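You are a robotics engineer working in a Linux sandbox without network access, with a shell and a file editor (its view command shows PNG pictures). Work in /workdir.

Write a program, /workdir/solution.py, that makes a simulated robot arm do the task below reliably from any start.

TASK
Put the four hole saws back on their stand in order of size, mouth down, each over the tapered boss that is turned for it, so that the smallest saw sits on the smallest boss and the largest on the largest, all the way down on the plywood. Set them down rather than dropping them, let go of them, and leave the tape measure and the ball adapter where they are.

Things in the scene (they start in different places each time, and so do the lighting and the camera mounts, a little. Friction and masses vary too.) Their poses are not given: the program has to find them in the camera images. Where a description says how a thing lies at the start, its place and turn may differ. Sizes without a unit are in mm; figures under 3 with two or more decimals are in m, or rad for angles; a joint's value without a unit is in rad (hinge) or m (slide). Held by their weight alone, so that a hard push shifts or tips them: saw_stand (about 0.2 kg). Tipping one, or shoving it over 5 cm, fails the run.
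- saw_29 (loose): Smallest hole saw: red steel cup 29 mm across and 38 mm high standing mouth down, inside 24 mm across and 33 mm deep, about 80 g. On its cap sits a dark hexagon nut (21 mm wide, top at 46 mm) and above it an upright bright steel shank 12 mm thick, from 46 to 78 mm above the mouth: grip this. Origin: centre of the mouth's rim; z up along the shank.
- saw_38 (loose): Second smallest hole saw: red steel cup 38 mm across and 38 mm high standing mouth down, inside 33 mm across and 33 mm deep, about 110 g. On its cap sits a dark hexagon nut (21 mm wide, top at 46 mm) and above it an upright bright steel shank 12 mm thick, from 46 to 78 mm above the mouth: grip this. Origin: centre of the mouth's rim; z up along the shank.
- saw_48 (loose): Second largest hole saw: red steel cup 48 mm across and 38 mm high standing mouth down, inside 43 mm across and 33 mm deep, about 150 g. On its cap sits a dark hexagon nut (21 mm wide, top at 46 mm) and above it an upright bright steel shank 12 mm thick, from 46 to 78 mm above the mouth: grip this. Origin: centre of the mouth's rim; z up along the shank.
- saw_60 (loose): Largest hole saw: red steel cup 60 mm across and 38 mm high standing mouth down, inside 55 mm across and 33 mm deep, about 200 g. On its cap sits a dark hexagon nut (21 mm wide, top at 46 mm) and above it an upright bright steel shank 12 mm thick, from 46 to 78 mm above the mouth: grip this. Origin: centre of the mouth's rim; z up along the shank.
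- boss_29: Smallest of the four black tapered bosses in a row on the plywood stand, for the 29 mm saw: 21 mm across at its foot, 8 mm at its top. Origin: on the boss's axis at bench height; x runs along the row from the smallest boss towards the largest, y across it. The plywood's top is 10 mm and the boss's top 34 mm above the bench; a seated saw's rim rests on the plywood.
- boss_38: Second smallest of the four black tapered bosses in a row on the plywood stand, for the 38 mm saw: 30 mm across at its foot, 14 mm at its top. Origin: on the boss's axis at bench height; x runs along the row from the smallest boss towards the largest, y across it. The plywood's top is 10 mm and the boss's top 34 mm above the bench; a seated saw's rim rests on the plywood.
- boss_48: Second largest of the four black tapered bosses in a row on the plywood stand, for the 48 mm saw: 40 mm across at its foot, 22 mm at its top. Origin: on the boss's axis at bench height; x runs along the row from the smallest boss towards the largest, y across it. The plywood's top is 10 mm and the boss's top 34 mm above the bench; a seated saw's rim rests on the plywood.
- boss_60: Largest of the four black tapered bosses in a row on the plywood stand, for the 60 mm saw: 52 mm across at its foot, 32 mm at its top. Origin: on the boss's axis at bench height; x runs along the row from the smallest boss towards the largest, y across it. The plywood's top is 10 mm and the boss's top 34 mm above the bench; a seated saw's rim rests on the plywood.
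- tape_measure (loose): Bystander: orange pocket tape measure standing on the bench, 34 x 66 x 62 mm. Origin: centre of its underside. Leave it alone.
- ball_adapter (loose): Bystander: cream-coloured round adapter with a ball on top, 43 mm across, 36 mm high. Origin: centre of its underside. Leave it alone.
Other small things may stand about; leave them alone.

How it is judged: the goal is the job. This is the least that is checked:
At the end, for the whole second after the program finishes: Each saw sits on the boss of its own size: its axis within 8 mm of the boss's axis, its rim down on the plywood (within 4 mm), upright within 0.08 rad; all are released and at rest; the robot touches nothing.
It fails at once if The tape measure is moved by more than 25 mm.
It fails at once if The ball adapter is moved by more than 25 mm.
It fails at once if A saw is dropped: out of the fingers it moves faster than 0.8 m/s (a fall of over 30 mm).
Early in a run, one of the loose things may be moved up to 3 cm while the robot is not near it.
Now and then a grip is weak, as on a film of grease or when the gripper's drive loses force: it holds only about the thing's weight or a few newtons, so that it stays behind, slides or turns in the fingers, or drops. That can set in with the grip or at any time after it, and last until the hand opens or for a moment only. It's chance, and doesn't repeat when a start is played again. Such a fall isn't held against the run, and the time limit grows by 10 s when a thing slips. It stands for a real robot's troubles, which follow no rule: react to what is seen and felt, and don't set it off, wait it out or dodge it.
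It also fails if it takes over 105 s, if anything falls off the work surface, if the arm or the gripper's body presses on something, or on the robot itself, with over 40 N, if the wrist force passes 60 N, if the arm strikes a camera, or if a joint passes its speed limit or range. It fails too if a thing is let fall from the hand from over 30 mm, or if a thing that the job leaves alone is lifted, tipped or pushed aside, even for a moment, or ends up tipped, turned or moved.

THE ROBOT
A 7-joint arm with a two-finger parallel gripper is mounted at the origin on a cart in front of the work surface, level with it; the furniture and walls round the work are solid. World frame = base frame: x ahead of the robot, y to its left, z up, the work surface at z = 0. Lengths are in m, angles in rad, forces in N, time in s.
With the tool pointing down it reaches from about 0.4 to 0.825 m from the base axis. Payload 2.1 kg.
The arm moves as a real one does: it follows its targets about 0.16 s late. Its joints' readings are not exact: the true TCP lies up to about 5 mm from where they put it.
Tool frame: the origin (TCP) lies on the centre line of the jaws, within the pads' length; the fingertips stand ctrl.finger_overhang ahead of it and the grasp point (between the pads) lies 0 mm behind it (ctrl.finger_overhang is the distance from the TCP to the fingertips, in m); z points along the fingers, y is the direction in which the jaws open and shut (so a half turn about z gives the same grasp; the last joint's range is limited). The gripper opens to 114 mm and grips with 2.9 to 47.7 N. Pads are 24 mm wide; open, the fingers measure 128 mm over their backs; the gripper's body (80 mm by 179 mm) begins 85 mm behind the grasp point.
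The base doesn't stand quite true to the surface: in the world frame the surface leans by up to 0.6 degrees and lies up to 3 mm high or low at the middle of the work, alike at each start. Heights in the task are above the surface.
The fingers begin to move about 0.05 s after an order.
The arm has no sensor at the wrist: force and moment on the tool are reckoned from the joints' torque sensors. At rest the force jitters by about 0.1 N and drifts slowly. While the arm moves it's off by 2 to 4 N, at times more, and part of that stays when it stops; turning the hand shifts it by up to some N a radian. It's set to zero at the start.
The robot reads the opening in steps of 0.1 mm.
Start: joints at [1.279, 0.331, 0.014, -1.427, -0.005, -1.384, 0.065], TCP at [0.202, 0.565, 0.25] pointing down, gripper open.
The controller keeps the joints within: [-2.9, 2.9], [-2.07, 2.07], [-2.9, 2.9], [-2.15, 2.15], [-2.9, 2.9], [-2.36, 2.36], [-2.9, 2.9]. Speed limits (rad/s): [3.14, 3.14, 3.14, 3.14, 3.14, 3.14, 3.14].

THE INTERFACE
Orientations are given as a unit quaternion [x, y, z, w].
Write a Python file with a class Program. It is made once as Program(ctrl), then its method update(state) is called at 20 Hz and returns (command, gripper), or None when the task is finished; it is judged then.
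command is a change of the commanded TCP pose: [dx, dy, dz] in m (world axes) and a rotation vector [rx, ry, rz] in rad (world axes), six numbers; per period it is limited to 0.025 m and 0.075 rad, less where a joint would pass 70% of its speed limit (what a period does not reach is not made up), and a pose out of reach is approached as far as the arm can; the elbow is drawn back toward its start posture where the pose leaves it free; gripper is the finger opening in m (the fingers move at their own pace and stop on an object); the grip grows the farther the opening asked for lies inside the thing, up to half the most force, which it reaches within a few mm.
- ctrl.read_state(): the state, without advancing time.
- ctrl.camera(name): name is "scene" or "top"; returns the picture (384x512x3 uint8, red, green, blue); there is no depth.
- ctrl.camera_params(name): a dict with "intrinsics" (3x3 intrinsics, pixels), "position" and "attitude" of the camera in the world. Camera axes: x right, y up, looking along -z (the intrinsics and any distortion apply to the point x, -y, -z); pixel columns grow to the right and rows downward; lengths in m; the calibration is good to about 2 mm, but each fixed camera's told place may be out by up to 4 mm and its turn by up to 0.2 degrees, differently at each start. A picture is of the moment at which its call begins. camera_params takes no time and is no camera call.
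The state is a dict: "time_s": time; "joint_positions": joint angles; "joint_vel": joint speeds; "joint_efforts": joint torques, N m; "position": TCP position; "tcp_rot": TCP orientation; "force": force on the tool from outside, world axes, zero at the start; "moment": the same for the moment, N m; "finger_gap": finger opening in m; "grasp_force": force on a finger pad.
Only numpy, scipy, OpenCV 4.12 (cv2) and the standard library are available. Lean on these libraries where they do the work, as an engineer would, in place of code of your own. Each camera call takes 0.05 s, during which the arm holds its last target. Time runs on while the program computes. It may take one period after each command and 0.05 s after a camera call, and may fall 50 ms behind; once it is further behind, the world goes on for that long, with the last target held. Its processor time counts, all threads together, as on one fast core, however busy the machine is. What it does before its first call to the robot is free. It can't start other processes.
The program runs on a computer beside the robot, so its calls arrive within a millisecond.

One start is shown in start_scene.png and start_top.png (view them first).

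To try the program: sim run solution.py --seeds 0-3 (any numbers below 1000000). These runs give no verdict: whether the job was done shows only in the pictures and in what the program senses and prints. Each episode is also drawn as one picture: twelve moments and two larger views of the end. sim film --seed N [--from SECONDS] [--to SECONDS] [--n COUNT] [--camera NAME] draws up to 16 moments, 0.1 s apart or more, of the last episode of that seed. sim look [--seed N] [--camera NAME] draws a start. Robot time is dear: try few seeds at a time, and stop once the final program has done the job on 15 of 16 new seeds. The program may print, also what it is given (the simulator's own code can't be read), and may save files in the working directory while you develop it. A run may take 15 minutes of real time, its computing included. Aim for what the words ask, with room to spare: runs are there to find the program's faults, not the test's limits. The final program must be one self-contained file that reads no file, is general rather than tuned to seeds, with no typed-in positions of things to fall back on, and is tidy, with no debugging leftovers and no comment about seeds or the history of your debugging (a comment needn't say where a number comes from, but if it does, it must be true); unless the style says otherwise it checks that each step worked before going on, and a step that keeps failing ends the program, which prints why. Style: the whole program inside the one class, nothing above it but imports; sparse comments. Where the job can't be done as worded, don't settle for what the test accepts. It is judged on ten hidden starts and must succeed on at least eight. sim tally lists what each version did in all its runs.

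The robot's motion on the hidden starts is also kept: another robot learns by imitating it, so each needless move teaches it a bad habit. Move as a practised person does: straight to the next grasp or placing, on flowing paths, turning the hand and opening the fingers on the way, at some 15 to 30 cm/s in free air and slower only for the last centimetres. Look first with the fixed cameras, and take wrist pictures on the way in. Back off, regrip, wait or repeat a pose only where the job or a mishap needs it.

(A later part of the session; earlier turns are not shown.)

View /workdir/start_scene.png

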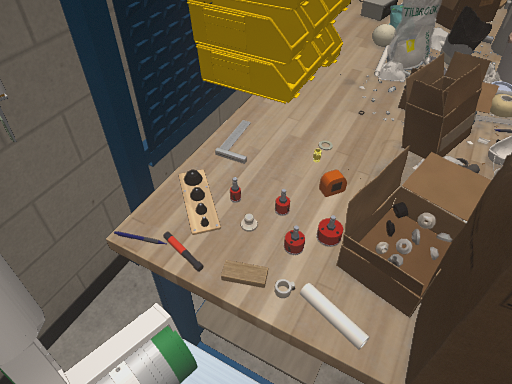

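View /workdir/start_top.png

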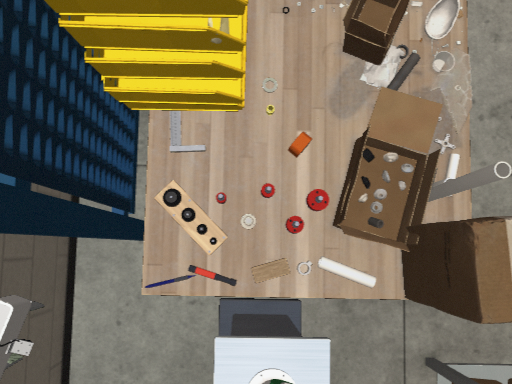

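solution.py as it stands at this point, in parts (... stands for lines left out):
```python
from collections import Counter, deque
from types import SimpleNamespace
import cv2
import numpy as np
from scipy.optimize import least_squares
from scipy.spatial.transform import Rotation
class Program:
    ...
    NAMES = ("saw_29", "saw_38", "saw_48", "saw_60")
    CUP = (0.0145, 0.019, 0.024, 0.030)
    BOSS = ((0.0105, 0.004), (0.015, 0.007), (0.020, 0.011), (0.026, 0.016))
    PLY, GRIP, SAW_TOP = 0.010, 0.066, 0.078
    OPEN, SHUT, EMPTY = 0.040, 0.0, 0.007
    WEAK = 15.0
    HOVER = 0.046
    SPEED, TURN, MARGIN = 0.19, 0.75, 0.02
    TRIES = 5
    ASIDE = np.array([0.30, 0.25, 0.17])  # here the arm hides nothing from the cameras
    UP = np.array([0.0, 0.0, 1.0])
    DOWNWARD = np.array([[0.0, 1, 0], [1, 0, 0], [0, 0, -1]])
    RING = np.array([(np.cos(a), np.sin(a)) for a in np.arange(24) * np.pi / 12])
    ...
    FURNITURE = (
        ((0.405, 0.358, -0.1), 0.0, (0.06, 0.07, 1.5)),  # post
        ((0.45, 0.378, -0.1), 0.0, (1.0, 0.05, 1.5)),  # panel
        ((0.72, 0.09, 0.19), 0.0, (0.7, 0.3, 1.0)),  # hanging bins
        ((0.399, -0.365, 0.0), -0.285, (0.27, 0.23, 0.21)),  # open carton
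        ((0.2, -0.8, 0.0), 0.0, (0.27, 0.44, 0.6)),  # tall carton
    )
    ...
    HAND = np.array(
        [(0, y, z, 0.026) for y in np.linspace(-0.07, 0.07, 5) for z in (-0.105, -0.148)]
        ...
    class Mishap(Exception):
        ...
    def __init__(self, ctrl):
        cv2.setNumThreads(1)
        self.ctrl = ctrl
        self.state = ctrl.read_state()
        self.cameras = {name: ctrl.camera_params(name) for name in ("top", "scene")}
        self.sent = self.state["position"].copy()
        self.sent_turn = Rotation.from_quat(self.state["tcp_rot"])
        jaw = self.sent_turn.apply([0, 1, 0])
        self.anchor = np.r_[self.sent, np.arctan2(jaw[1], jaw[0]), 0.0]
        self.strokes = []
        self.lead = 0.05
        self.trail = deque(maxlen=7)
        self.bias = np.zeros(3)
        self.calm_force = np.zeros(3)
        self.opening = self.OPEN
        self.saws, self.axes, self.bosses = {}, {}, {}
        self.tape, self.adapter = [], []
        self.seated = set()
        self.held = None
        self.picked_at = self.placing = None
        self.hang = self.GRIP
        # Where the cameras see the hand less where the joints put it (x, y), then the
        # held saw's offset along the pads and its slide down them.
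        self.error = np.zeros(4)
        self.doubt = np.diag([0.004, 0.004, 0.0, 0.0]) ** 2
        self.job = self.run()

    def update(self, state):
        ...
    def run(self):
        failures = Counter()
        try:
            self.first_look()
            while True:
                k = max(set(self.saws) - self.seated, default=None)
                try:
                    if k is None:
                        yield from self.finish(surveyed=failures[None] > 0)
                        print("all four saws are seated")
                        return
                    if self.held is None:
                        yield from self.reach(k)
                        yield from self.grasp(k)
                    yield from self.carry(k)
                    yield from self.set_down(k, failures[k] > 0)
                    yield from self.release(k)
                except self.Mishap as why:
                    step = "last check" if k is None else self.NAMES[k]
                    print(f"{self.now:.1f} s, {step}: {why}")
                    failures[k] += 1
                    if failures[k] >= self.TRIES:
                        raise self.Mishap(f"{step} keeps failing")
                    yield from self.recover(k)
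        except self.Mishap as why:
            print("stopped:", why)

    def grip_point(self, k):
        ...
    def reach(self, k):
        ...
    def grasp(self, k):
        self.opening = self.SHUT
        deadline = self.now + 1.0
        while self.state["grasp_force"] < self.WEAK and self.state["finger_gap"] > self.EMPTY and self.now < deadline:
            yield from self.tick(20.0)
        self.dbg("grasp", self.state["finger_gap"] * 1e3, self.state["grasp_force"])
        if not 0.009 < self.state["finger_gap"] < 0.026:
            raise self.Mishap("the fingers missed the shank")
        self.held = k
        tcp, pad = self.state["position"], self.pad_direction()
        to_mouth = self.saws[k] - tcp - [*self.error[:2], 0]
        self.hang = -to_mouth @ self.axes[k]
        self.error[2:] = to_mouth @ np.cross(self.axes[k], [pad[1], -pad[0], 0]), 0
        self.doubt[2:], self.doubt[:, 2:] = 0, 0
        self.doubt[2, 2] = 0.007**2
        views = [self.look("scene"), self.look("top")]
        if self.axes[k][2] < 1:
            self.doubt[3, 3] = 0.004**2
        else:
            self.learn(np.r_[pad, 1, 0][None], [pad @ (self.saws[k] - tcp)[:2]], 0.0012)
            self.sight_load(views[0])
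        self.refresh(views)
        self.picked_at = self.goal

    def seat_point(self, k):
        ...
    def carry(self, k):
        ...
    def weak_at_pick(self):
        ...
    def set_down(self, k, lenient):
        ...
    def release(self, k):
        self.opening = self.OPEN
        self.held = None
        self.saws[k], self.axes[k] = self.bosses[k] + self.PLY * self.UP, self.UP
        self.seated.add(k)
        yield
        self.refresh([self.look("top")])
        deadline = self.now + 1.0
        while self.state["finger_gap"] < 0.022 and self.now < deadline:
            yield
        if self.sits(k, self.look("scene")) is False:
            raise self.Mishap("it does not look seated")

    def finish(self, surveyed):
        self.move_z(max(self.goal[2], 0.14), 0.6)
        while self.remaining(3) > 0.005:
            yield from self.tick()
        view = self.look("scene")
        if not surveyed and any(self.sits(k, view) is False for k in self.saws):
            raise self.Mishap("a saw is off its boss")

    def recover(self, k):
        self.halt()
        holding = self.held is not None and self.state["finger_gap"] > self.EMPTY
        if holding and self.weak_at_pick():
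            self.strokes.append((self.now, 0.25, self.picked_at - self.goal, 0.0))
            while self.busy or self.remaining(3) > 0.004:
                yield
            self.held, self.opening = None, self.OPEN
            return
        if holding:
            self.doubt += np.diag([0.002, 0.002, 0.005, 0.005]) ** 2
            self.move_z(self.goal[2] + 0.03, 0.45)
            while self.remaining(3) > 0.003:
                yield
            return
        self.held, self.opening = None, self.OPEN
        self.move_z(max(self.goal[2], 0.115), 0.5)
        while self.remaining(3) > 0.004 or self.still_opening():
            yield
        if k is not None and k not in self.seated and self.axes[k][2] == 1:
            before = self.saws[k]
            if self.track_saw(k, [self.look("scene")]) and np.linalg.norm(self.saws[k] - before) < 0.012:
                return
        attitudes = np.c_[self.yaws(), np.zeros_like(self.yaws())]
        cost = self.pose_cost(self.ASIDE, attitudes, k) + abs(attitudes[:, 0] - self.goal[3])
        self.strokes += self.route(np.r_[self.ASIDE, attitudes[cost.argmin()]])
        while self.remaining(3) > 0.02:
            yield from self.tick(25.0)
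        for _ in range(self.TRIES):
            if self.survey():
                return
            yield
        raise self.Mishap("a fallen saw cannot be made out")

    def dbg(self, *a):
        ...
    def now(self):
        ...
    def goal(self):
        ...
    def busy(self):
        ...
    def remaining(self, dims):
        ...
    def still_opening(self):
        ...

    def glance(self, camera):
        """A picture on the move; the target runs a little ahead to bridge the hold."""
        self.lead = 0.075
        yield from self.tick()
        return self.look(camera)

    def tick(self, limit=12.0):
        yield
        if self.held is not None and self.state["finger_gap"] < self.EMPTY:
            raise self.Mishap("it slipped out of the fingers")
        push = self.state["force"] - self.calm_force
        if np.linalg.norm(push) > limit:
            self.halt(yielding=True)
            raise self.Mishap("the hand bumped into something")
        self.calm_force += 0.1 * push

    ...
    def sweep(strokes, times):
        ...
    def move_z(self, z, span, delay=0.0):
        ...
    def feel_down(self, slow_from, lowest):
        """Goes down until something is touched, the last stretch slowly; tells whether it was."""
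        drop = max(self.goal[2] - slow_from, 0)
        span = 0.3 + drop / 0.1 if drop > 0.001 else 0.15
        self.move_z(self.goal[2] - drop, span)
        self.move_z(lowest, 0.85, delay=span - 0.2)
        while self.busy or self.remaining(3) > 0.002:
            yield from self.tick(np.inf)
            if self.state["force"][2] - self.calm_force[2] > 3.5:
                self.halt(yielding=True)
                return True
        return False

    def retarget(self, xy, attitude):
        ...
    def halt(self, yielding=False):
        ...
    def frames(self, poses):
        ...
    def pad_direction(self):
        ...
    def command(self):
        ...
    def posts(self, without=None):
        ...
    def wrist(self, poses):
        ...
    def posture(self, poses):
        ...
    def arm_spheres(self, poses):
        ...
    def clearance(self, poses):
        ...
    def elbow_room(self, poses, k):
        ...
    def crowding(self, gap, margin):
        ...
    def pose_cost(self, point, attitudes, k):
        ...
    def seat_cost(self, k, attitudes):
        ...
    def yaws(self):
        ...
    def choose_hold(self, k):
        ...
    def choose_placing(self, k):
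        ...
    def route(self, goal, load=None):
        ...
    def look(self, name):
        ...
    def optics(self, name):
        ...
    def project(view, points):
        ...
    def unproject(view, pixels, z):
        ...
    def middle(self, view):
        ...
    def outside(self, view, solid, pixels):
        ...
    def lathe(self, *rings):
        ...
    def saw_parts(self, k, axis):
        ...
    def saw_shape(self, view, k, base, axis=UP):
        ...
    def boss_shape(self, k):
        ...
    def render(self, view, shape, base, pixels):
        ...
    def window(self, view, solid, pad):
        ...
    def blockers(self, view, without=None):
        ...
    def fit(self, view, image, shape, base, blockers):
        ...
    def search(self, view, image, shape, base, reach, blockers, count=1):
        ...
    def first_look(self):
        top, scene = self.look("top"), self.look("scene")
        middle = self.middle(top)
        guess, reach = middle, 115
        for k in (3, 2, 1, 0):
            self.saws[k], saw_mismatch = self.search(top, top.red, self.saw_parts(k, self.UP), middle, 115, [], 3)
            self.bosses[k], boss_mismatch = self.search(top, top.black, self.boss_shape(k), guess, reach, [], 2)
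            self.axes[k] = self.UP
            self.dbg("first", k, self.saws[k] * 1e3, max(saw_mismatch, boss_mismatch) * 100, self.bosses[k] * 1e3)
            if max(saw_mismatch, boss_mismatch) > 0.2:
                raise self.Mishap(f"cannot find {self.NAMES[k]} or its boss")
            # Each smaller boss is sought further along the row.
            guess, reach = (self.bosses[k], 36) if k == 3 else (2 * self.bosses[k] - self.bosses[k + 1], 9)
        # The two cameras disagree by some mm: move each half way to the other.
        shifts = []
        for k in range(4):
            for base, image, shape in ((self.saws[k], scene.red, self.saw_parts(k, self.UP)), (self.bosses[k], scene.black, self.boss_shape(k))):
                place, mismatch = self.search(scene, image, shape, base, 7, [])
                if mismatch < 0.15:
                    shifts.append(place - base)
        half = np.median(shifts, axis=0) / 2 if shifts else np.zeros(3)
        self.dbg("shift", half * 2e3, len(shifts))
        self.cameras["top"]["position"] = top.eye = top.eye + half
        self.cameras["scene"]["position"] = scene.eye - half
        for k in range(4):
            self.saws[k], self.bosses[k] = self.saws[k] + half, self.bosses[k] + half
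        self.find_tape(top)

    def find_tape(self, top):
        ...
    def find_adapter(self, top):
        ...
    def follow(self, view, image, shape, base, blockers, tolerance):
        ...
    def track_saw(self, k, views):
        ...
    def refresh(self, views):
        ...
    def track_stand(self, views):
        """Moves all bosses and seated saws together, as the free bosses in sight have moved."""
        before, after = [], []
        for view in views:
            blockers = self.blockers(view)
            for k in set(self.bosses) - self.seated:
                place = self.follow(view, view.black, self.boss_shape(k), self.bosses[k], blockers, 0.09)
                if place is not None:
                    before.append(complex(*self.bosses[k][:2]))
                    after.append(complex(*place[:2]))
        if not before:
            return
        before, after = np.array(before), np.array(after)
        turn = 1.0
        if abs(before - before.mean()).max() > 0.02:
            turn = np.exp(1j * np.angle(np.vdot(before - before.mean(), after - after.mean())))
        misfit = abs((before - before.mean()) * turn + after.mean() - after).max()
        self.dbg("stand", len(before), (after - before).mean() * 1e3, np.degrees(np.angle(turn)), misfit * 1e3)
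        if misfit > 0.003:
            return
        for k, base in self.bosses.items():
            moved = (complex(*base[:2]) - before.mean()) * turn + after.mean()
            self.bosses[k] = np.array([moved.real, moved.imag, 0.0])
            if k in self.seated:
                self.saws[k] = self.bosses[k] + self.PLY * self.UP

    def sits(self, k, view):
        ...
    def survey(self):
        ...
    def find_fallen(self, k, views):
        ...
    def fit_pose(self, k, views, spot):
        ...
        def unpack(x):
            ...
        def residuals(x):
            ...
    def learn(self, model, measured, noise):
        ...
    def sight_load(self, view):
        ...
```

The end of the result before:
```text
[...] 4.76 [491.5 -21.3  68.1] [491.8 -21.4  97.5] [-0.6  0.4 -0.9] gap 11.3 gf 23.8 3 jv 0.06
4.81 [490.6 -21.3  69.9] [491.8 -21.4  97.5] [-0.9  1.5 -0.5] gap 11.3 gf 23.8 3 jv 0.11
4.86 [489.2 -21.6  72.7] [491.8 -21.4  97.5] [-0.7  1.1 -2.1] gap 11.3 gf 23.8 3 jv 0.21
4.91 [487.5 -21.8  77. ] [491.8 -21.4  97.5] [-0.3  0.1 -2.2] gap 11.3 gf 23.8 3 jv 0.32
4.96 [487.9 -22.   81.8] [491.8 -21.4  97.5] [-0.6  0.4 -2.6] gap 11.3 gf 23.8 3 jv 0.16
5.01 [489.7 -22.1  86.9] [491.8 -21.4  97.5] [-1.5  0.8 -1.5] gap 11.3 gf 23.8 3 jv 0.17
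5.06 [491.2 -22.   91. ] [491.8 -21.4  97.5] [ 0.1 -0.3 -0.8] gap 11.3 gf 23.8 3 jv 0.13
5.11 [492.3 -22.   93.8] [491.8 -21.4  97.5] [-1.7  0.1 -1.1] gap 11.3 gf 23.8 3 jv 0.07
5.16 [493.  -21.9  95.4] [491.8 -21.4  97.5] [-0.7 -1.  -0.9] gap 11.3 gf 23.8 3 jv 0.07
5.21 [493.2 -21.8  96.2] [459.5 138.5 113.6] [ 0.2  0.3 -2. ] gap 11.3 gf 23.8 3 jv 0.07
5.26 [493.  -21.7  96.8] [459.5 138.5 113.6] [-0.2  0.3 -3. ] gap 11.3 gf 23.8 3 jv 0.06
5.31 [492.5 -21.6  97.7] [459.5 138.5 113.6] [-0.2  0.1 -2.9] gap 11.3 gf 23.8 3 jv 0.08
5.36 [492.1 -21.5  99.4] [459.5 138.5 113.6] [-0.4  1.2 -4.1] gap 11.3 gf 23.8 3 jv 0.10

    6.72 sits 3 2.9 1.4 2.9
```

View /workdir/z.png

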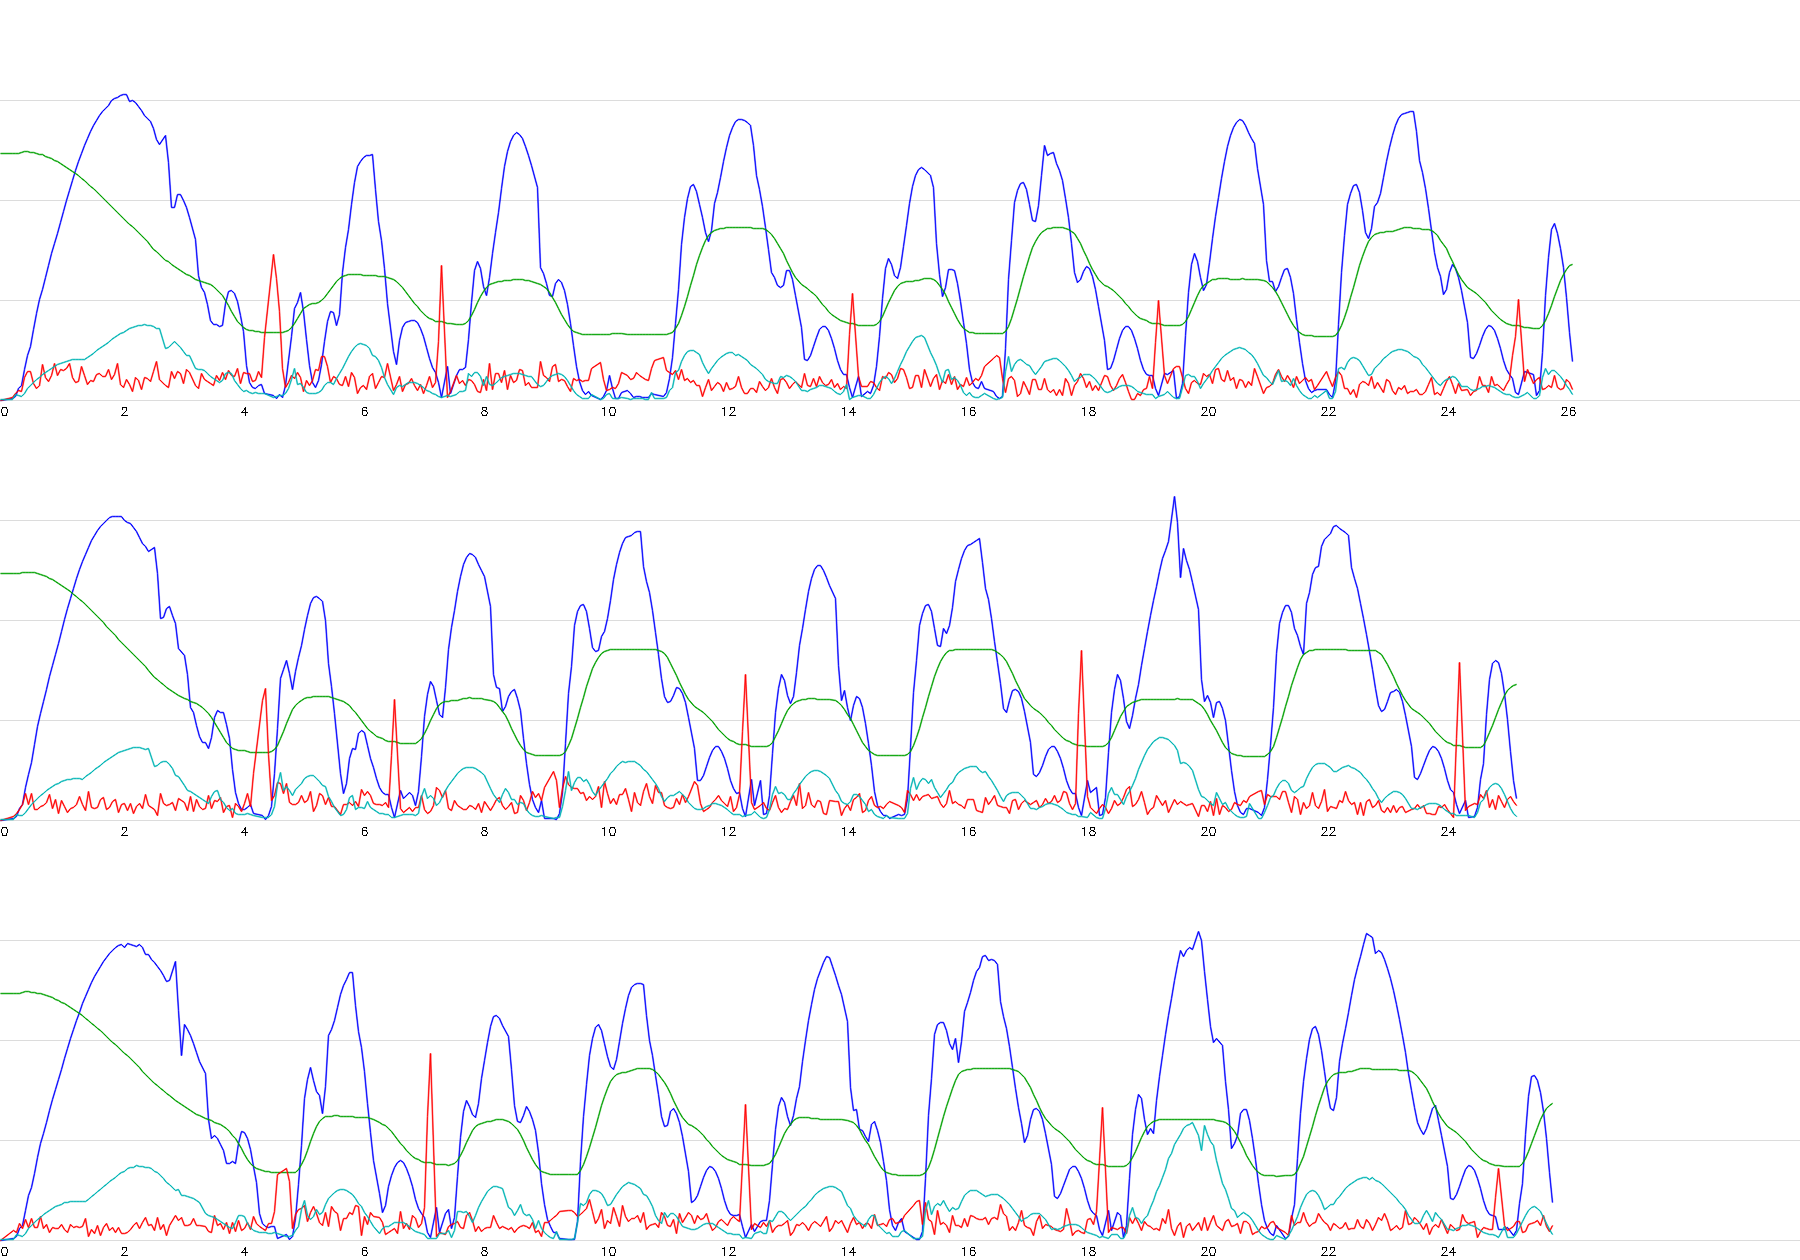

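```bash
cd /workdir; python3 - <<'E'
exec(open('ed.py').read())
rep("        self.held = k\n","        self.halt(yielding=True)\n        self.held, self.picked_at = k, self.goal\n")
rep("        self.picked_at = self.goal\n","")
rep("def tick(self, limit=12.0)","def tick(self, limit=15.0)")
rep("        if misfit > 0.003:\n","        if misfit > 0.003 or abs(after - before).max() < 0.0015:\n")
rep("                    if self.held is None:\n","                    retrying = self.held is not None\n                    if not retrying:\n")
rep("self.set_down(k, failures[k] > 0)","self.set_down(k, lenient=retrying)")
rep("boss_mismatch) > 0.2:","boss_mismatch) > 0.3:")
between("            before = self.saws[k]\n","        attitudes = np.c_[self.yaws(), np.z",'''            before, view = self.saws[k], self.look("scene")
            if self.track_saw(k, [view]) and np.linalg.norm(self.saws[k] - before) < 0.012:
                return
            if self.sits(k, view):
                self.mark_seated(k)
                return
''')
rep('''        self.held = None
        self.saws[k], self.axes[k] = self.bosses[k] + self.PLY * self.UP, self.UP
        self.seated.add(k)
''','''        self.held = None
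        self.mark_seated(k)
''')
rep("    def finish(",'''    def mark_seated(self, k):
        self.saws[k], self.axes[k] = self.bosses[k] + self.PLY * self.UP, self.UP
        self.seated.add(k)

    def finish(''')
save()
E
cat solution.py
```

```text
from collections import Counter, deque
from types import SimpleNamespace

import cv2
import numpy as np
from scipy.optimize import least_squares
from scipy.spatial.transform import Rotation


class Program:
    """Seats four hole saws on their bosses. Hand poses are [x, y, z, yaw, tilt]:
    the jaw axis is level at the yaw, and the hand leans about it by the tilt."""

    NAMES = ("saw_29", "saw_38", "saw_48", "saw_60")
    CUP = (0.0145, 0.019, 0.024, 0.030)
    BOSS = ((0.0105, 0.004), (0.015, 0.007), (0.020, 0.011), (0.026, 0.016))
    PLY, GRIP, SAW_TOP = 0.010, 0.066, 0.078
    OPEN, SHUT, EMPTY = 0.040, 0.0, 0.007
    WEAK = 15.0
    HOVER = 0.046
    SPEED, TURN, MARGIN = 0.19, 0.75, 0.02
    TRIES = 5
    ASIDE = np.array([0.30, 0.25, 0.17])  # here the arm hides nothing from the cameras
    UP = np.array([0.0, 0.0, 1.0])
    DOWNWARD = np.array([[0.0, 1, 0], [1, 0, 0], [0, 0, -1]])
    RING = np.array([(np.cos(a), np.sin(a)) for a in np.arange(24) * np.pi / 12])
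    # Keep-out blocks of the fixed furniture: a corner, a heading, the extent from that corner.
    FURNITURE = (
        ((0.405, 0.358, -0.1), 0.0, (0.06, 0.07, 1.5)),  # post
        ((0.45, 0.378, -0.1), 0.0, (1.0, 0.05, 1.5)),  # panel
        ((0.72, 0.09, 0.19), 0.0, (0.7, 0.3, 1.0)),  # hanging bins
        ((0.399, -0.365, 0.0), -0.285, (0.27, 0.23, 0.21)),  # open carton
        ((0.2, -0.8, 0.0), 0.0, (0.27, 0.44, 0.6)),  # tall carton
    )
    # Spheres (x, y, z, radius) round the hand in the tool frame; the last is the wrist.
    HAND = np.array(
        [(0, y, z, 0.026) for y in np.linspace(-0.07, 0.07, 5) for z in (-0.105, -0.148)]
        + [(0, y, z, 0.012) for y in (-0.02, 0.02) for z in (0.0, -0.03)]
        + [(-0.042, 0, -0.1, 0.021), (0, 0, -0.2, 0.028), (0, 0, -0.26, 0.028), (0, 0, -0.329, 0.035)]
    )

    class Mishap(Exception):
        pass

    def __init__(self, ctrl):
        cv2.setNumThreads(1)
        self.ctrl = ctrl
        self.state = ctrl.read_state()
        self.cameras = {name: ctrl.camera_params(name) for name in ("top", "scene")}
        self.sent = self.state["position"].copy()
        self.sent_turn = Rotation.from_quat(self.state["tcp_rot"])
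        jaw = self.sent_turn.apply([0, 1, 0])
        self.anchor = np.r_[self.sent, np.arctan2(jaw[1], jaw[0]), 0.0]
        self.strokes = []
        self.lead = 0.05
        self.trail = deque(maxlen=7)
        self.bias = np.zeros(3)
        self.calm_force = np.zeros(3)
        self.opening = self.OPEN
        self.saws, self.axes, self.bosses = {}, {}, {}
        self.tape, self.adapter = [], []
        self.seated = set()
        self.held = None
        self.picked_at = self.placing = None
        self.hang = self.GRIP
        # Where the cameras see the hand less where the joints put it (x, y), then the
        # held saw's offset along the pads and its slide down them.
        self.error = np.zeros(4)
        self.doubt = np.diag([0.004, 0.004, 0.0, 0.0]) ** 2
        self.job = self.run()

    def update(self, state):
        self.state = state
        try:
            next(self.job)
        except StopIteration:
            return None
        return self.command(), self.opening

    # ---------------------------------------------------------------- the job

    def run(self):
        failures = Counter()
        try:
            self.first_look()
            while True:
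                k = max(set(self.saws) - self.seated, default=None)
                try:
                    if k is None:
                        yield from self.finish(surveyed=failures[None] > 0)
                        print("all four saws are seated")
                        return
                    retrying = self.held is not None
                    if not retrying:
                        yield from self.reach(k)
                        yield from self.grasp(k)
                    yield from self.carry(k)
                    yield from self.set_down(k, lenient=retrying)
                    yield from self.release(k)
                except self.Mishap as why:
                    step = "last check" if k is None else self.NAMES[k]
                    print(f"{self.now:.1f} s, {step}: {why}")
                    failures[k] += 1
                    if failures[k] >= self.TRIES:
                        raise self.Mishap(f"{step} keeps failing")
                    yield from self.recover(k)
        except self.Mishap as why:
            print("stopped:", why)

    def grip_point(self, k):
        point = self.saws[k] + self.GRIP * self.axes[k] - [*self.error[:2], 0]
        if point[2] < 0.04:
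            point += 0.004 * self.axes[k]
        return np.r_[point[:2], max(point[2], 0.018)]

    def reach(self, k):
        self.opening = self.OPEN
        pick, self.placing = self.choose_hold(k)
        point = self.grip_point(k)
        low = point[2] < 0.04
        self.strokes += self.route(np.r_[point + 0.012 * low * self.UP, pick])
        looks = [(0.17, "top"), (0.06, "scene")] if self.remaining(2) > 0.27 else [(0.06, "scene")]
        for distance, camera in looks:
            while self.remaining(2) > distance:
                yield from self.tick()
            view = yield from self.glance(camera)
            if self.track_saw(k, [view]):
                if np.linalg.norm(self.grip_point(k)[:2] - self.goal[:2]) > 0.008:
                    pick, self.placing = self.choose_hold(k)
                self.retarget(self.grip_point(k)[:2], pick)
        while self.remaining(3) > 0.007 or self.remaining(2) > 0.004 or self.still_opening():
            yield from self.tick()
        if low and (yield from self.feel_down(self.goal[2], point[2] - 0.005)):
            self.move_z(self.goal[2] + 0.002, 0.1)

    def grasp(self, k):
        self.opening = self.SHUT
        deadline = self.now + 1.0
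        while self.state["grasp_force"] < self.WEAK and self.state["finger_gap"] > self.EMPTY and self.now < deadline:
            yield from self.tick(20.0)
        self.dbg("grasp", self.state["finger_gap"] * 1e3, self.state["grasp_force"])
        if not 0.009 < self.state["finger_gap"] < 0.026:
            raise self.Mishap("the fingers missed the shank")
        self.halt(yielding=True)
        self.held, self.picked_at = k, self.goal
        tcp, pad = self.state["position"], self.pad_direction()
        to_mouth = self.saws[k] - tcp - [*self.error[:2], 0]
        self.hang = -to_mouth @ self.axes[k]
        self.error[2:] = to_mouth @ np.cross(self.axes[k], [pad[1], -pad[0], 0]), 0
        self.doubt[2:], self.doubt[:, 2:] = 0, 0
        self.doubt[2, 2] = 0.007**2
        views = [self.look("scene"), self.look("top")]
        if self.axes[k][2] < 1:
            self.doubt[3, 3] = 0.004**2
        else:
            self.learn(np.r_[pad, 1, 0][None], [pad @ (self.saws[k] - tcp)[:2]], 0.0012)
            self.sight_load(views[0])
        self.refresh(views)

    def seat_point(self, k):
        yaw = self.placing[0]
        return self.bosses[k][:2] - self.error[:2] - self.error[2] * np.array([-np.sin(yaw), np.cos(yaw)])

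    def carry(self, k):
        self.placing = self.choose_placing(k)
        self.strokes += self.route(np.r_[self.seat_point(k), self.HOVER + self.hang + self.error[3], self.placing], k)
        self.doubt += np.diag([0.001, 0.001, 0.0005, 0.002]) ** 2
        while self.remaining(3) > 0.012:
            yield from self.tick()
            if self.weak_at_pick():
                raise self.Mishap("the grip is weak")

    def weak_at_pick(self):
        off = self.state["position"] - self.picked_at[:3]
        return self.state["grasp_force"] < self.WEAK and np.linalg.norm(off) < 0.015

    def set_down(self, k, lenient):
        view = self.look("scene")
        self.sight_load(view)
        self.track_stand([view])
        step = np.linalg.norm(self.seat_point(k) - self.goal[:2])
        self.retarget(self.seat_point(k), self.placing)
        while step > 0.006 and self.remaining(2) > 0.004:
            yield from self.tick()
        seat = self.PLY + self.hang + max(self.error[3], 0)
        yield from self.feel_down(seat + 0.006, seat - 0.008)
        short = self.state["position"][2] - seat
        self.dbg("down", short * 1e3, self.state["force"] - self.calm_force)
        if short > (0.02 if lenient else 0.005) and not self.sits(k, self.look("scene")):
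            raise self.Mishap("it does not go down over its boss")

    def release(self, k):
        self.opening = self.OPEN
        self.held = None
        self.mark_seated(k)
        yield
        self.refresh([self.look("top")])
        deadline = self.now + 1.0
        while self.state["finger_gap"] < 0.022 and self.now < deadline:
            yield
        if self.sits(k, self.look("scene")) is False:
            raise self.Mishap("it does not look seated")

    def mark_seated(self, k):
        self.saws[k], self.axes[k] = self.bosses[k] + self.PLY * self.UP, self.UP
        self.seated.add(k)

    def finish(self, surveyed):
        self.move_z(max(self.goal[2], 0.14), 0.6)
        while self.remaining(3) > 0.005:
            yield from self.tick()
        view = self.look("scene")
        if not surveyed and any(self.sits(k, view) is False for k in self.saws):
            raise self.Mishap("a saw is off its boss")

    def recover(self, k):
        self.halt()
        holding = self.held is not None and self.state["finger_gap"] > self.EMPTY
        if holding and self.weak_at_pick():
            self.strokes.append((self.now, 0.25, self.picked_at - self.goal, 0.0))
            while self.busy or self.remaining(3) > 0.004:
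                yield
            self.held, self.opening = None, self.OPEN
            return
        if holding:
            self.doubt += np.diag([0.002, 0.002, 0.005, 0.005]) ** 2
            self.move_z(self.goal[2] + 0.03, 0.45)
            while self.remaining(3) > 0.003:
                yield
            return
        self.held, self.opening = None, self.OPEN
        self.move_z(max(self.goal[2], 0.115), 0.5)
        while self.remaining(3) > 0.004 or self.still_opening():
            yield
        if k is not None and k not in self.seated and self.axes[k][2] == 1:
            before, view = self.saws[k], self.look("scene")
            if self.track_saw(k, [view]) and np.linalg.norm(self.saws[k] - before) < 0.012:
                return
            if self.sits(k, view):
                self.mark_seated(k)
                return
        attitudes = np.c_[self.yaws(), np.zeros_like(self.yaws())]
        cost = self.pose_cost(self.ASIDE, attitudes, k) + abs(attitudes[:, 0] - self.goal[3])
        self.strokes += self.route(np.r_[self.ASIDE, attitudes[cost.argmin()]])
        while self.remaining(3) > 0.02:
            yield from self.tick(25.0)
        for _ in range(self.TRIES):
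            if self.survey():
                return
            yield
        raise self.Mishap("a fallen saw cannot be made out")

    def dbg(self, *a):
        print(f"{self.now:.2f}", *[np.round(x, 1) if not isinstance(x, str) else x for x in a])

    # ---------------------------------------------------------------- motion

    @property
    def now(self):
        return self.state["time_s"]

    @property
    def goal(self):
        return self.anchor + sum(stroke[2] for stroke in self.strokes)

    @property
    def busy(self):
        return any(start + span > self.now for start, span, _, _ in self.strokes)

    def remaining(self, dims):
        """How far the hand is, or has yet to get, from its goal; zero once it has had time to arrive."""
        end = max((start + span for start, span, _, _ in self.strokes), default=-np.inf)
        if self.now > end + 0.6:
            return 0.0
        ahead = self.anchor + self.sweep(self.strokes, np.linspace(self.now, max(end, self.now), 6))
        places = np.vstack([ahead[:, :3], self.state["position"]])
        return np.linalg.norm((places - self.goal[:3])[:, :dims], axis=1).max()

    def still_opening(self):
        return self.state["finger_gap"] < 0.03 and self.remaining(3) > 0

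    def glance(self, camera):
        """A picture on the move; the target runs a little ahead to bridge the hold."""
        self.lead = 0.075
        yield from self.tick()
        return self.look(camera)

    def tick(self, limit=15.0):
        yield
        if self.held is not None and self.state["finger_gap"] < self.EMPTY:
            raise self.Mishap("it slipped out of the fingers")
        push = self.state["force"] - self.calm_force
        if np.linalg.norm(push) > limit:
            self.halt(yielding=True)
            raise self.Mishap("the hand bumped into something")
        self.calm_force += 0.1 * push

    @staticmethod
    def sweep(strokes, times):
        """Displacement at the given times by overlapping strokes (start, span, step, bow)."""
        total = np.zeros((len(times), 5))
        for start, span, step, bow in strokes:
            s = (1 - np.cos(np.pi * np.clip((times - start) / span, 0, 1)))[:, None] / 2
            total += s * step + 4 * s * (1 - s) * bow
        return total

    def move_z(self, z, span, delay=0.0):
        self.strokes.append((self.now + delay, span, np.array([0, 0, z - self.goal[2], 0, 0]), 0.0))

    def feel_down(self, slow_from, lowest):
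        """Goes down until something is touched, the last stretch slowly; tells whether it was."""
        drop = max(self.goal[2] - slow_from, 0)
        span = 0.3 + drop / 0.1 if drop > 0.001 else 0.15
        self.move_z(self.goal[2] - drop, span)
        self.move_z(lowest, 0.85, delay=span - 0.2)
        while self.busy or self.remaining(3) > 0.002:
            yield from self.tick(np.inf)
            if self.state["force"][2] - self.calm_force[2] > 3.5:
                self.halt(yielding=True)
                return True
        return False

    def retarget(self, xy, attitude):
        step = np.r_[xy, self.goal[2], attitude] - self.goal
        span = 0.25 + max(np.linalg.norm(step[:2]) / self.SPEED, np.linalg.norm(step[3:]) / self.TURN)
        self.strokes.append((self.now, span, step, 0.0))

    def halt(self, yielding=False):
        self.anchor = self.anchor + self.sweep(self.strokes, np.array([self.now]))[0]
        self.strokes = []
        if yielding:
            self.anchor[:3] = self.state["position"]

    def frames(self, poses):
        return Rotation.from_euler("ZX", poses[..., 3:]).as_matrix() @ self.DOWNWARD

    def pad_direction(self):
        jaw = Rotation.from_quat(self.state["tcp_rot"]).apply([0, 1, 0])
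        return np.array([-jaw[1], jaw[0]])

    def command(self):
        self.state = self.ctrl.read_state()
        target = self.anchor + self.sweep(self.strokes, np.array([self.now + self.lead]))[0]
        self.lead = 0.05
        self.trail.append((target, self.sent.copy()))
        if len(self.trail) == self.trail.maxlen:
            # An axis that has been at rest shows how far the arm settles from its orders.
            still = np.ptp([wish for wish, _ in self.trail], axis=0) < 0.002
< truncated lines 349-585 >
...0.034))]

    def render(self, view, shape, base, pixels):
        body, *hiders = (np.clip(0.5 - self.outside(view, part + base, pixels) / 1.3, 0, 1) for part in shape)
        for hider in hiders:
            body *= 1 - hider
        return body

    def window(self, view, solid, pad):
        outline = self.project(view, solid)
        size = np.array(view.red.shape[::-1])
        lo = np.clip(outline.min(axis=0) - pad, 0, size - 1).astype(int)
        hi = np.clip(outline.max(axis=0) + pad + 2, lo + 1, size).astype(int)
        return lo, hi, np.stack(np.meshgrid(np.arange(lo[0], hi[0]), np.arange(lo[1], hi[1])), -1).reshape(-1, 2)

    def blockers(self, view, without=None):
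        """The solids that may hide or pass for a saw: the hand and the other saws."""
        solids = list(view.hand)
        for k, base in self.saws.items():
            axis = self.axes[k]
            if k == self.held and view.tcp[2] > 0.05:
                base, axis = view.tcp + [*self.error[:2], -self.hang], self.UP
            if k != without:
                solids += [part + base for part in self.saw_parts(k, axis)]
        return solids

    def fit(self, view, image, shape, base, blockers):
        """Slides the shape's outline onto the image; returns its place and the share that mismatches."""
        pixels = self.window(view, shape[0] + base, 4)[2]
        pixels = pixels[self.outside(view, shape[0] + base, pixels) < 3]
        whole = self.render(view, shape, base, pixels).sum()
        for solid in blockers:
            pixels = pixels[self.outside(view, solid, pixels) > 1]
        model, seen = self.render(view, shape, base, pixels), image[pixels[:, 1], pixels[:, 0]]
        if model.sum() <= 0.4 * whole:
            return base, np.inf
        seen = np.minimum(seen / max(np.percentile(seen[model > 0.8 * model.max()], 25), 0.35), 1)
        found = least_squares(lambda mm: self.render(view, shape, base + [*mm / 1e3, 0], pixels) - seen,
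                              np.zeros(2), loss="soft_l1", f_scale=0.3, ftol=3e-3, xtol=1e-2, max_nfev=12)
        mismatch = np.maximum(abs(found.fun) - 0.3, 0).sum() / max((found.fun + seen).sum(), 1)
        return base + [*found.x / 1e3, 0], mismatch

    def search(self, view, image, shape, base, reach, blockers, count=1):
        """Like fit, but starts from the best template matches within reach pixels."""
        lo, hi, pixels = self.window(view, shape[0] + base, 2)
        template = self.render(view, shape, base, pixels).reshape(hi[1] - lo[1], -1).astype(np.float32)
        first, last = np.maximum(lo - reach, 0), hi + reach
        area = np.minimum(2 * image[first[1]:last[1], first[0]:last[0]], 1)
        misfit = cv2.matchTemplate(area, template, cv2.TM_SQDIFF)
        centre = shape[0].mean(axis=0)
        results = []
        for _ in range(count):
            spot = cv2.minMaxLoc(misfit)[2]
            cv2.circle(misfit, spot, 6, float(misfit.max()), -1)
            start = self.unproject(view, self.project(view, base + centre) + first + spot - lo, base[2] + centre[2])
            results.append(self.fit(view, image, shape, start - centre, blockers))
        return min(results, key=lambda result: result[1])

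    def first_look(self):
        top, scene = self.look("top"), self.look("scene")
        middle = self.middle(top)
        guess, reach = middle, 115
        for k in (3, 2, 1, 0):
            self.saws[k], saw_mismatch = self.search(top, top.red, self.saw_parts(k, self.UP), middle, 115, [], 3)
            self.bosses[k], boss_mismatch = self.search(top, top.black, self.boss_shape(k), guess, reach, [], 2)
            self.axes[k] = self.UP
            self.dbg("first", k, self.saws[k] * 1e3, max(saw_mismatch, boss_mismatch) * 100, self.bosses[k] * 1e3)
            if max(saw_mismatch, boss_mismatch) > 0.3:
                raise self.Mishap(f"cannot find {self.NAMES[k]} or its boss")
            # Each smaller boss is sought further along the row.
            guess, reach = (self.bosses[k], 36) if k == 3 else (2 * self.bosses[k] - self.bosses[k + 1], 9)
        # The two cameras disagree by some mm: move each half way to the other.
        shifts = []
        for k in range(4):
            for base, image, shape in ((self.saws[k], scene.red, self.saw_parts(k, self.UP)), (self.bosses[k], scene.black, self.boss_shape(k))):
                place, mismatch = self.search(scene, image, shape, base, 7, [])
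                if mismatch < 0.15:
                    shifts.append(place - base)
        half = np.median(shifts, axis=0) / 2 if shifts else np.zeros(3)
        self.dbg("shift", half * 2e3, len(shifts))
        self.cameras["top"]["position"] = top.eye = top.eye + half
        self.cameras["scene"]["position"] = scene.eye - half
        for k in range(4):
            self.saws[k], self.bosses[k] = self.saws[k] + half, self.bosses[k] + half
        self.find_tape(top)

    def find_tape(self, top):
        outlines = cv2.findContours(top.orange.astype(np.uint8), cv2.RETR_EXTERNAL, cv2.CHAIN_APPROX_NONE)[0]
        outlines = [outline for outline in outlines if 150 < cv2.contourArea(outline) < 600]
        if outlines:
            edge = self.unproject(top, max(outlines, key=cv2.contourArea)[::3, 0], 0.05)
            self.tape = np.c_[edge[:, :2], np.tile([0.003, 0.062], (len(edge), 1))]

    def find_adapter(self, top):
        shape = [self.lathe((0.0215, 0.0), (0.0215, 0.008))]
        place, mismatch = self.search(top, top.steel, shape, self.middle(top), 90, self.blockers(top), 3)
        self.dbg("adapter", place * 1e3, mismatch * 100)
        self.adapter = [(*place[:2], 0.0215, 0.012), (*place[:2], 0.012, 0.036)] if mismatch < 0.25 else []

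    def follow(self, view, image, shape, base, blockers, tolerance):
        """The thing's place, if it is seen where it was or a few cm from there."""
        place, mismatch = self.fit(view, image, shape, base, blockers)
        if np.isfinite(mismatch) and mismatch > tolerance:
            place, mismatch = self.search(view, image, shape, base, 17, blockers)
        self.dbg("track", view.name, (place - base)[:2] * 1e3, mismatch * 100)
        return place if mismatch < tolerance and np.linalg.norm(place - base) < 0.042 else None

    def track_saw(self, k, views):
        for view in views:
            shape = self.saw_shape(view, k, self.saws[k], self.axes[k])
            place = self.follow(view, view.red, shape, self.saws[k], self.blockers(view, k), 0.13)
            if place is not None:
                self.saws[k] = place
                return True
        return False

    def refresh(self, views):
        self.find_tape(views[-1])
        for k in set(self.saws) - self.seated - {self.held}:
            self.track_saw(k, views[::-1])
        self.track_stand(views)

    def track_stand(self, views):
        """Moves all bosses and seated saws together, as the free bosses in sight have moved."""
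        before, after = [], []
        for view in views:
            blockers = self.blockers(view)
            for k in set(self.bosses) - self.seated:
                place = self.follow(view, view.black, self.boss_shape(k), self.bosses[k], blockers, 0.09)
                if place is not None:
                    before.append(complex(*self.bosses[k][:2]))
                    after.append(complex(*place[:2]))
        if not before:
            return
        before, after = np.array(before), np.array(after)
        turn = 1.0
        if abs(before - before.mean()).max() > 0.02:
            turn = np.exp(1j * np.angle(np.vdot(before - before.mean(), after - after.mean())))
        misfit = abs((before - before.mean()) * turn + after.mean() - after).max()
        self.dbg("stand", len(before), (after - before).mean() * 1e3, np.degrees(np.angle(turn)), misfit * 1e3)
        if misfit > 0.003 or abs(after - before).max() < 0.0015:
            return
        for k, base in self.bosses.items():
            moved = (complex(*base[:2]) - before.mean()) * turn + after.mean()
            self.bosses[k] = np.array([moved.real, moved.imag, 0.0])
            if k in self.seated:
                self.saws[k] = self.bosses[k] + self.PLY * self.UP

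    def sits(self, k, view):
        """Whether the saw is seen down on its boss; None where too much of it is hidden."""
        seat = self.bosses[k] + self.PLY * self.UP
        place, mismatch = self.fit(view, view.red, self.saw_parts(k, self.UP), seat, self.blockers(view, k))
        self.dbg("sits", k, (place - seat)[:2] * 1e3, mismatch * 100)
        if np.isinf(mismatch):
            return None
        return bool(mismatch < 0.25 and np.linalg.norm(place - seat) < 0.0055)

    def survey(self):
        """Finds everything anew, however the saws lie; tells whether all were found."""
        views = scene, top = self.look("scene"), self.look("top")
        self.find_tape(top)
        self.find_adapter(top)
        self.track_stand(views)
        lost = []
        for k, base in self.saws.items():
            place, mismatch = self.fit(top, top.red, self.saw_parts(k, self.UP), base, [])
            other, other_mismatch = self.fit(scene, scene.red, self.saw_parts(k, self.UP), place, self.blockers(scene, k))
            agree = other_mismatch > 0.2 and k not in self.seated or np.linalg.norm(other - place) < 0.003
            self.dbg("survey", k, (place - base) * 1e3, mismatch * 100, (other - place) * 1e3, other_mismatch * 100)
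            if self.axes[k][2] == 1 and mismatch < 0.1 and agree:
                self.saws[k] = place
                if k in self.seated:
                    self.bosses[k] = place * [1, 1, 0]
            else:
                lost.append(k)
        for k in lost:
            self.seated.discard(k)
            del self.saws[k]
        complete = True
        for k in lost[::-1]:
            found = self.find_fallen(k, views)
            complete &= found is not None
            self.saws[k], self.axes[k] = found or (self.bosses[k], self.UP)
        for k in set(self.saws) - self.seated:
            off = self.saws[k] - self.bosses[k] - self.PLY * self.UP
            if self.axes[k][2] == 1 and np.linalg.norm(off[:2]) < 0.012 and abs(off[2]) < 0.003:
                self.seated.add(k)
                self.bosses[k] = self.saws[k] * [1, 1, 0]
        return complete

    def find_fallen(self, k, views):
        """The saw's origin and axis, fitted in both views to each red patch not accounted for."""
        top = views[-1]
        patches = (top.red > 0.5).astype(np.uint8)
        for solid in self.blockers(top, k):
            hull = cv2.convexHull(self.project(top, solid).round().astype(np.int32))
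            cv2.drawContours(patches, [hull], 0, 0, cv2.FILLED)
            cv2.drawContours(patches, [hull], 0, 0, 2)
        patches = cv2.morphologyEx(patches, cv2.MORPH_CLOSE, np.ones((3, 3), np.uint8))
        _, _, stats, centres = cv2.connectedComponentsWithStats(patches)
        fits = [self.fit_pose(k, views, centre) for centre, area in zip(centres[1:], stats[1:, 4]) if 20 < area < 800]
        self.dbg("fallen", k, *[np.r_[f[0] * 100, f[1] * 1e3, f[2] * 100] for f in fits])
        mismatch, base, axis = min(fits, key=lambda fit: fit[0], default=(1, None, None))
        if mismatch > 0.3:
            return None
        return base, self.UP if axis[2] > 0.985 else axis

    def fit_pose(self, k, views, spot):
        top, radius = views[-1], self.CUP[k]
        samples = []
        for view in views:
            pixels = self.window(view, self.unproject(top, spot[None], 0.03), 27)[2]
            for solid in self.blockers(view, k):
                pixels = pixels[self.outside(view, solid, pixels) > 1]
            samples.append((view, pixels, view.red[pixels[:, 1], pixels[:, 0]], view.steel[pixels[:, 1], pixels[:, 0]]))

        def unpack(x):
            axis = Rotation.from_rotvec([x[3] / 30, x[4] / 30, 0]).apply(self.UP)
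            return x[:3] / 1e3 - 0.021 * axis, axis

        def residuals(x):
            base, axis = unpack(x)
            parts = self.saw_parts(k, axis)
            teeth = parts[0][:len(self.RING)] - 0.005 * axis
            lowest = np.vstack([*parts, teeth])[:, 2].min() + base[2]
            rows = [[4e3 * min(lowest, 0), 30 * lowest]]
            for view, pixels, red, steel in samples:
                cup, nut, shank = (self.render(view, [part], base, pixels) for part in parts)
                if (view.eye - base) @ axis > 0:
                    cup, trust = cup * (1 - nut) * (1 - shank), 1
                else:  # The bright teeth lie across the cup's outline.
                    trust = 1 - 0.7 * self.render(view, [teeth], base + 0.002 * axis, pixels)
                rows += [trust * (cup - red), 2 * shank * (1 - cup) * (1 - steel)]
            return np.concatenate(rows)

        lying = np.pi / 2 + 0.8 * np.arctan((radius - 0.006) / 0.04)
        starts = [(z, 0, 0) for z in (0.021, 0.035, 0.05)]
        starts += [(radius + 0.003, *(30 * lying * way)) for way in self.RING]
        starts += [(0.035, *(30 * lean * way)) for lean in (0.5, 1.2) for way in self.RING[::2]]
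        starts = [np.r_[1e3 * self.unproject(top, spot, z), turn] for z, *turn in starts]
        starts.sort(key=lambda x: np.square(residuals(x)).sum())
        best = min((least_squares(residuals, x, ftol=5e-3, max_nfev=15, x_scale=3.0) for x in starts[:3]),
                   key=lambda fit: fit.cost)
        base, axis = unpack(best.x)
        _, pixels, red, _ = samples[-1]
        model = self.render(top, self.saw_shape(top, k, base, axis), base, pixels)
        near = self.outside(top, self.saw_parts(k, axis)[0] + base, pixels) < 4
        return np.maximum(abs(model - red) - 0.3, 0)[near].sum() / max(model.sum(), 1), base, axis

    def learn(self, model, measured, noise):
        gain = self.doubt @ model.T @ np.linalg.inv(model @ self.doubt @ model.T + noise**2 * np.eye(len(model)))
        self.error += gain @ (measured - model @ self.error)
        self.doubt -= gain @ model @ self.doubt

    def sight_load(self, view):
        """Measures the held saw against the joints' TCP and updates the hand's error."""
        k = self.held
        ray = view.tcp - self.hang * self.UP - view.eye
        model = np.c_[np.eye(2), view.pad, ray[:2] / ray[2]]
        expected = view.tcp + [*model @ self.error, -self.hang]
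        place, mismatch = self.search(view, view.red, self.saw_parts(k, self.UP), expected, 10, self.blockers(view, k))
        if mismatch > 0.18:
            self.dbg("load unseen", mismatch * 100)
            return
        surprise = (place - expected)[:2]
        if surprise @ np.linalg.solve(model @ self.doubt @ model.T + 1e-6 * np.eye(2), surprise) > 12:
            self.doubt += np.diag([0, 0, 0.0025, 0.012]) ** 2
        self.learn(model, (place - view.tcp)[:2], 0.0008)
        self.dbg("load", surprise * 1e3, mismatch * 100, "err", self.error * 1e3, "bias", self.bias * 1e3)
```

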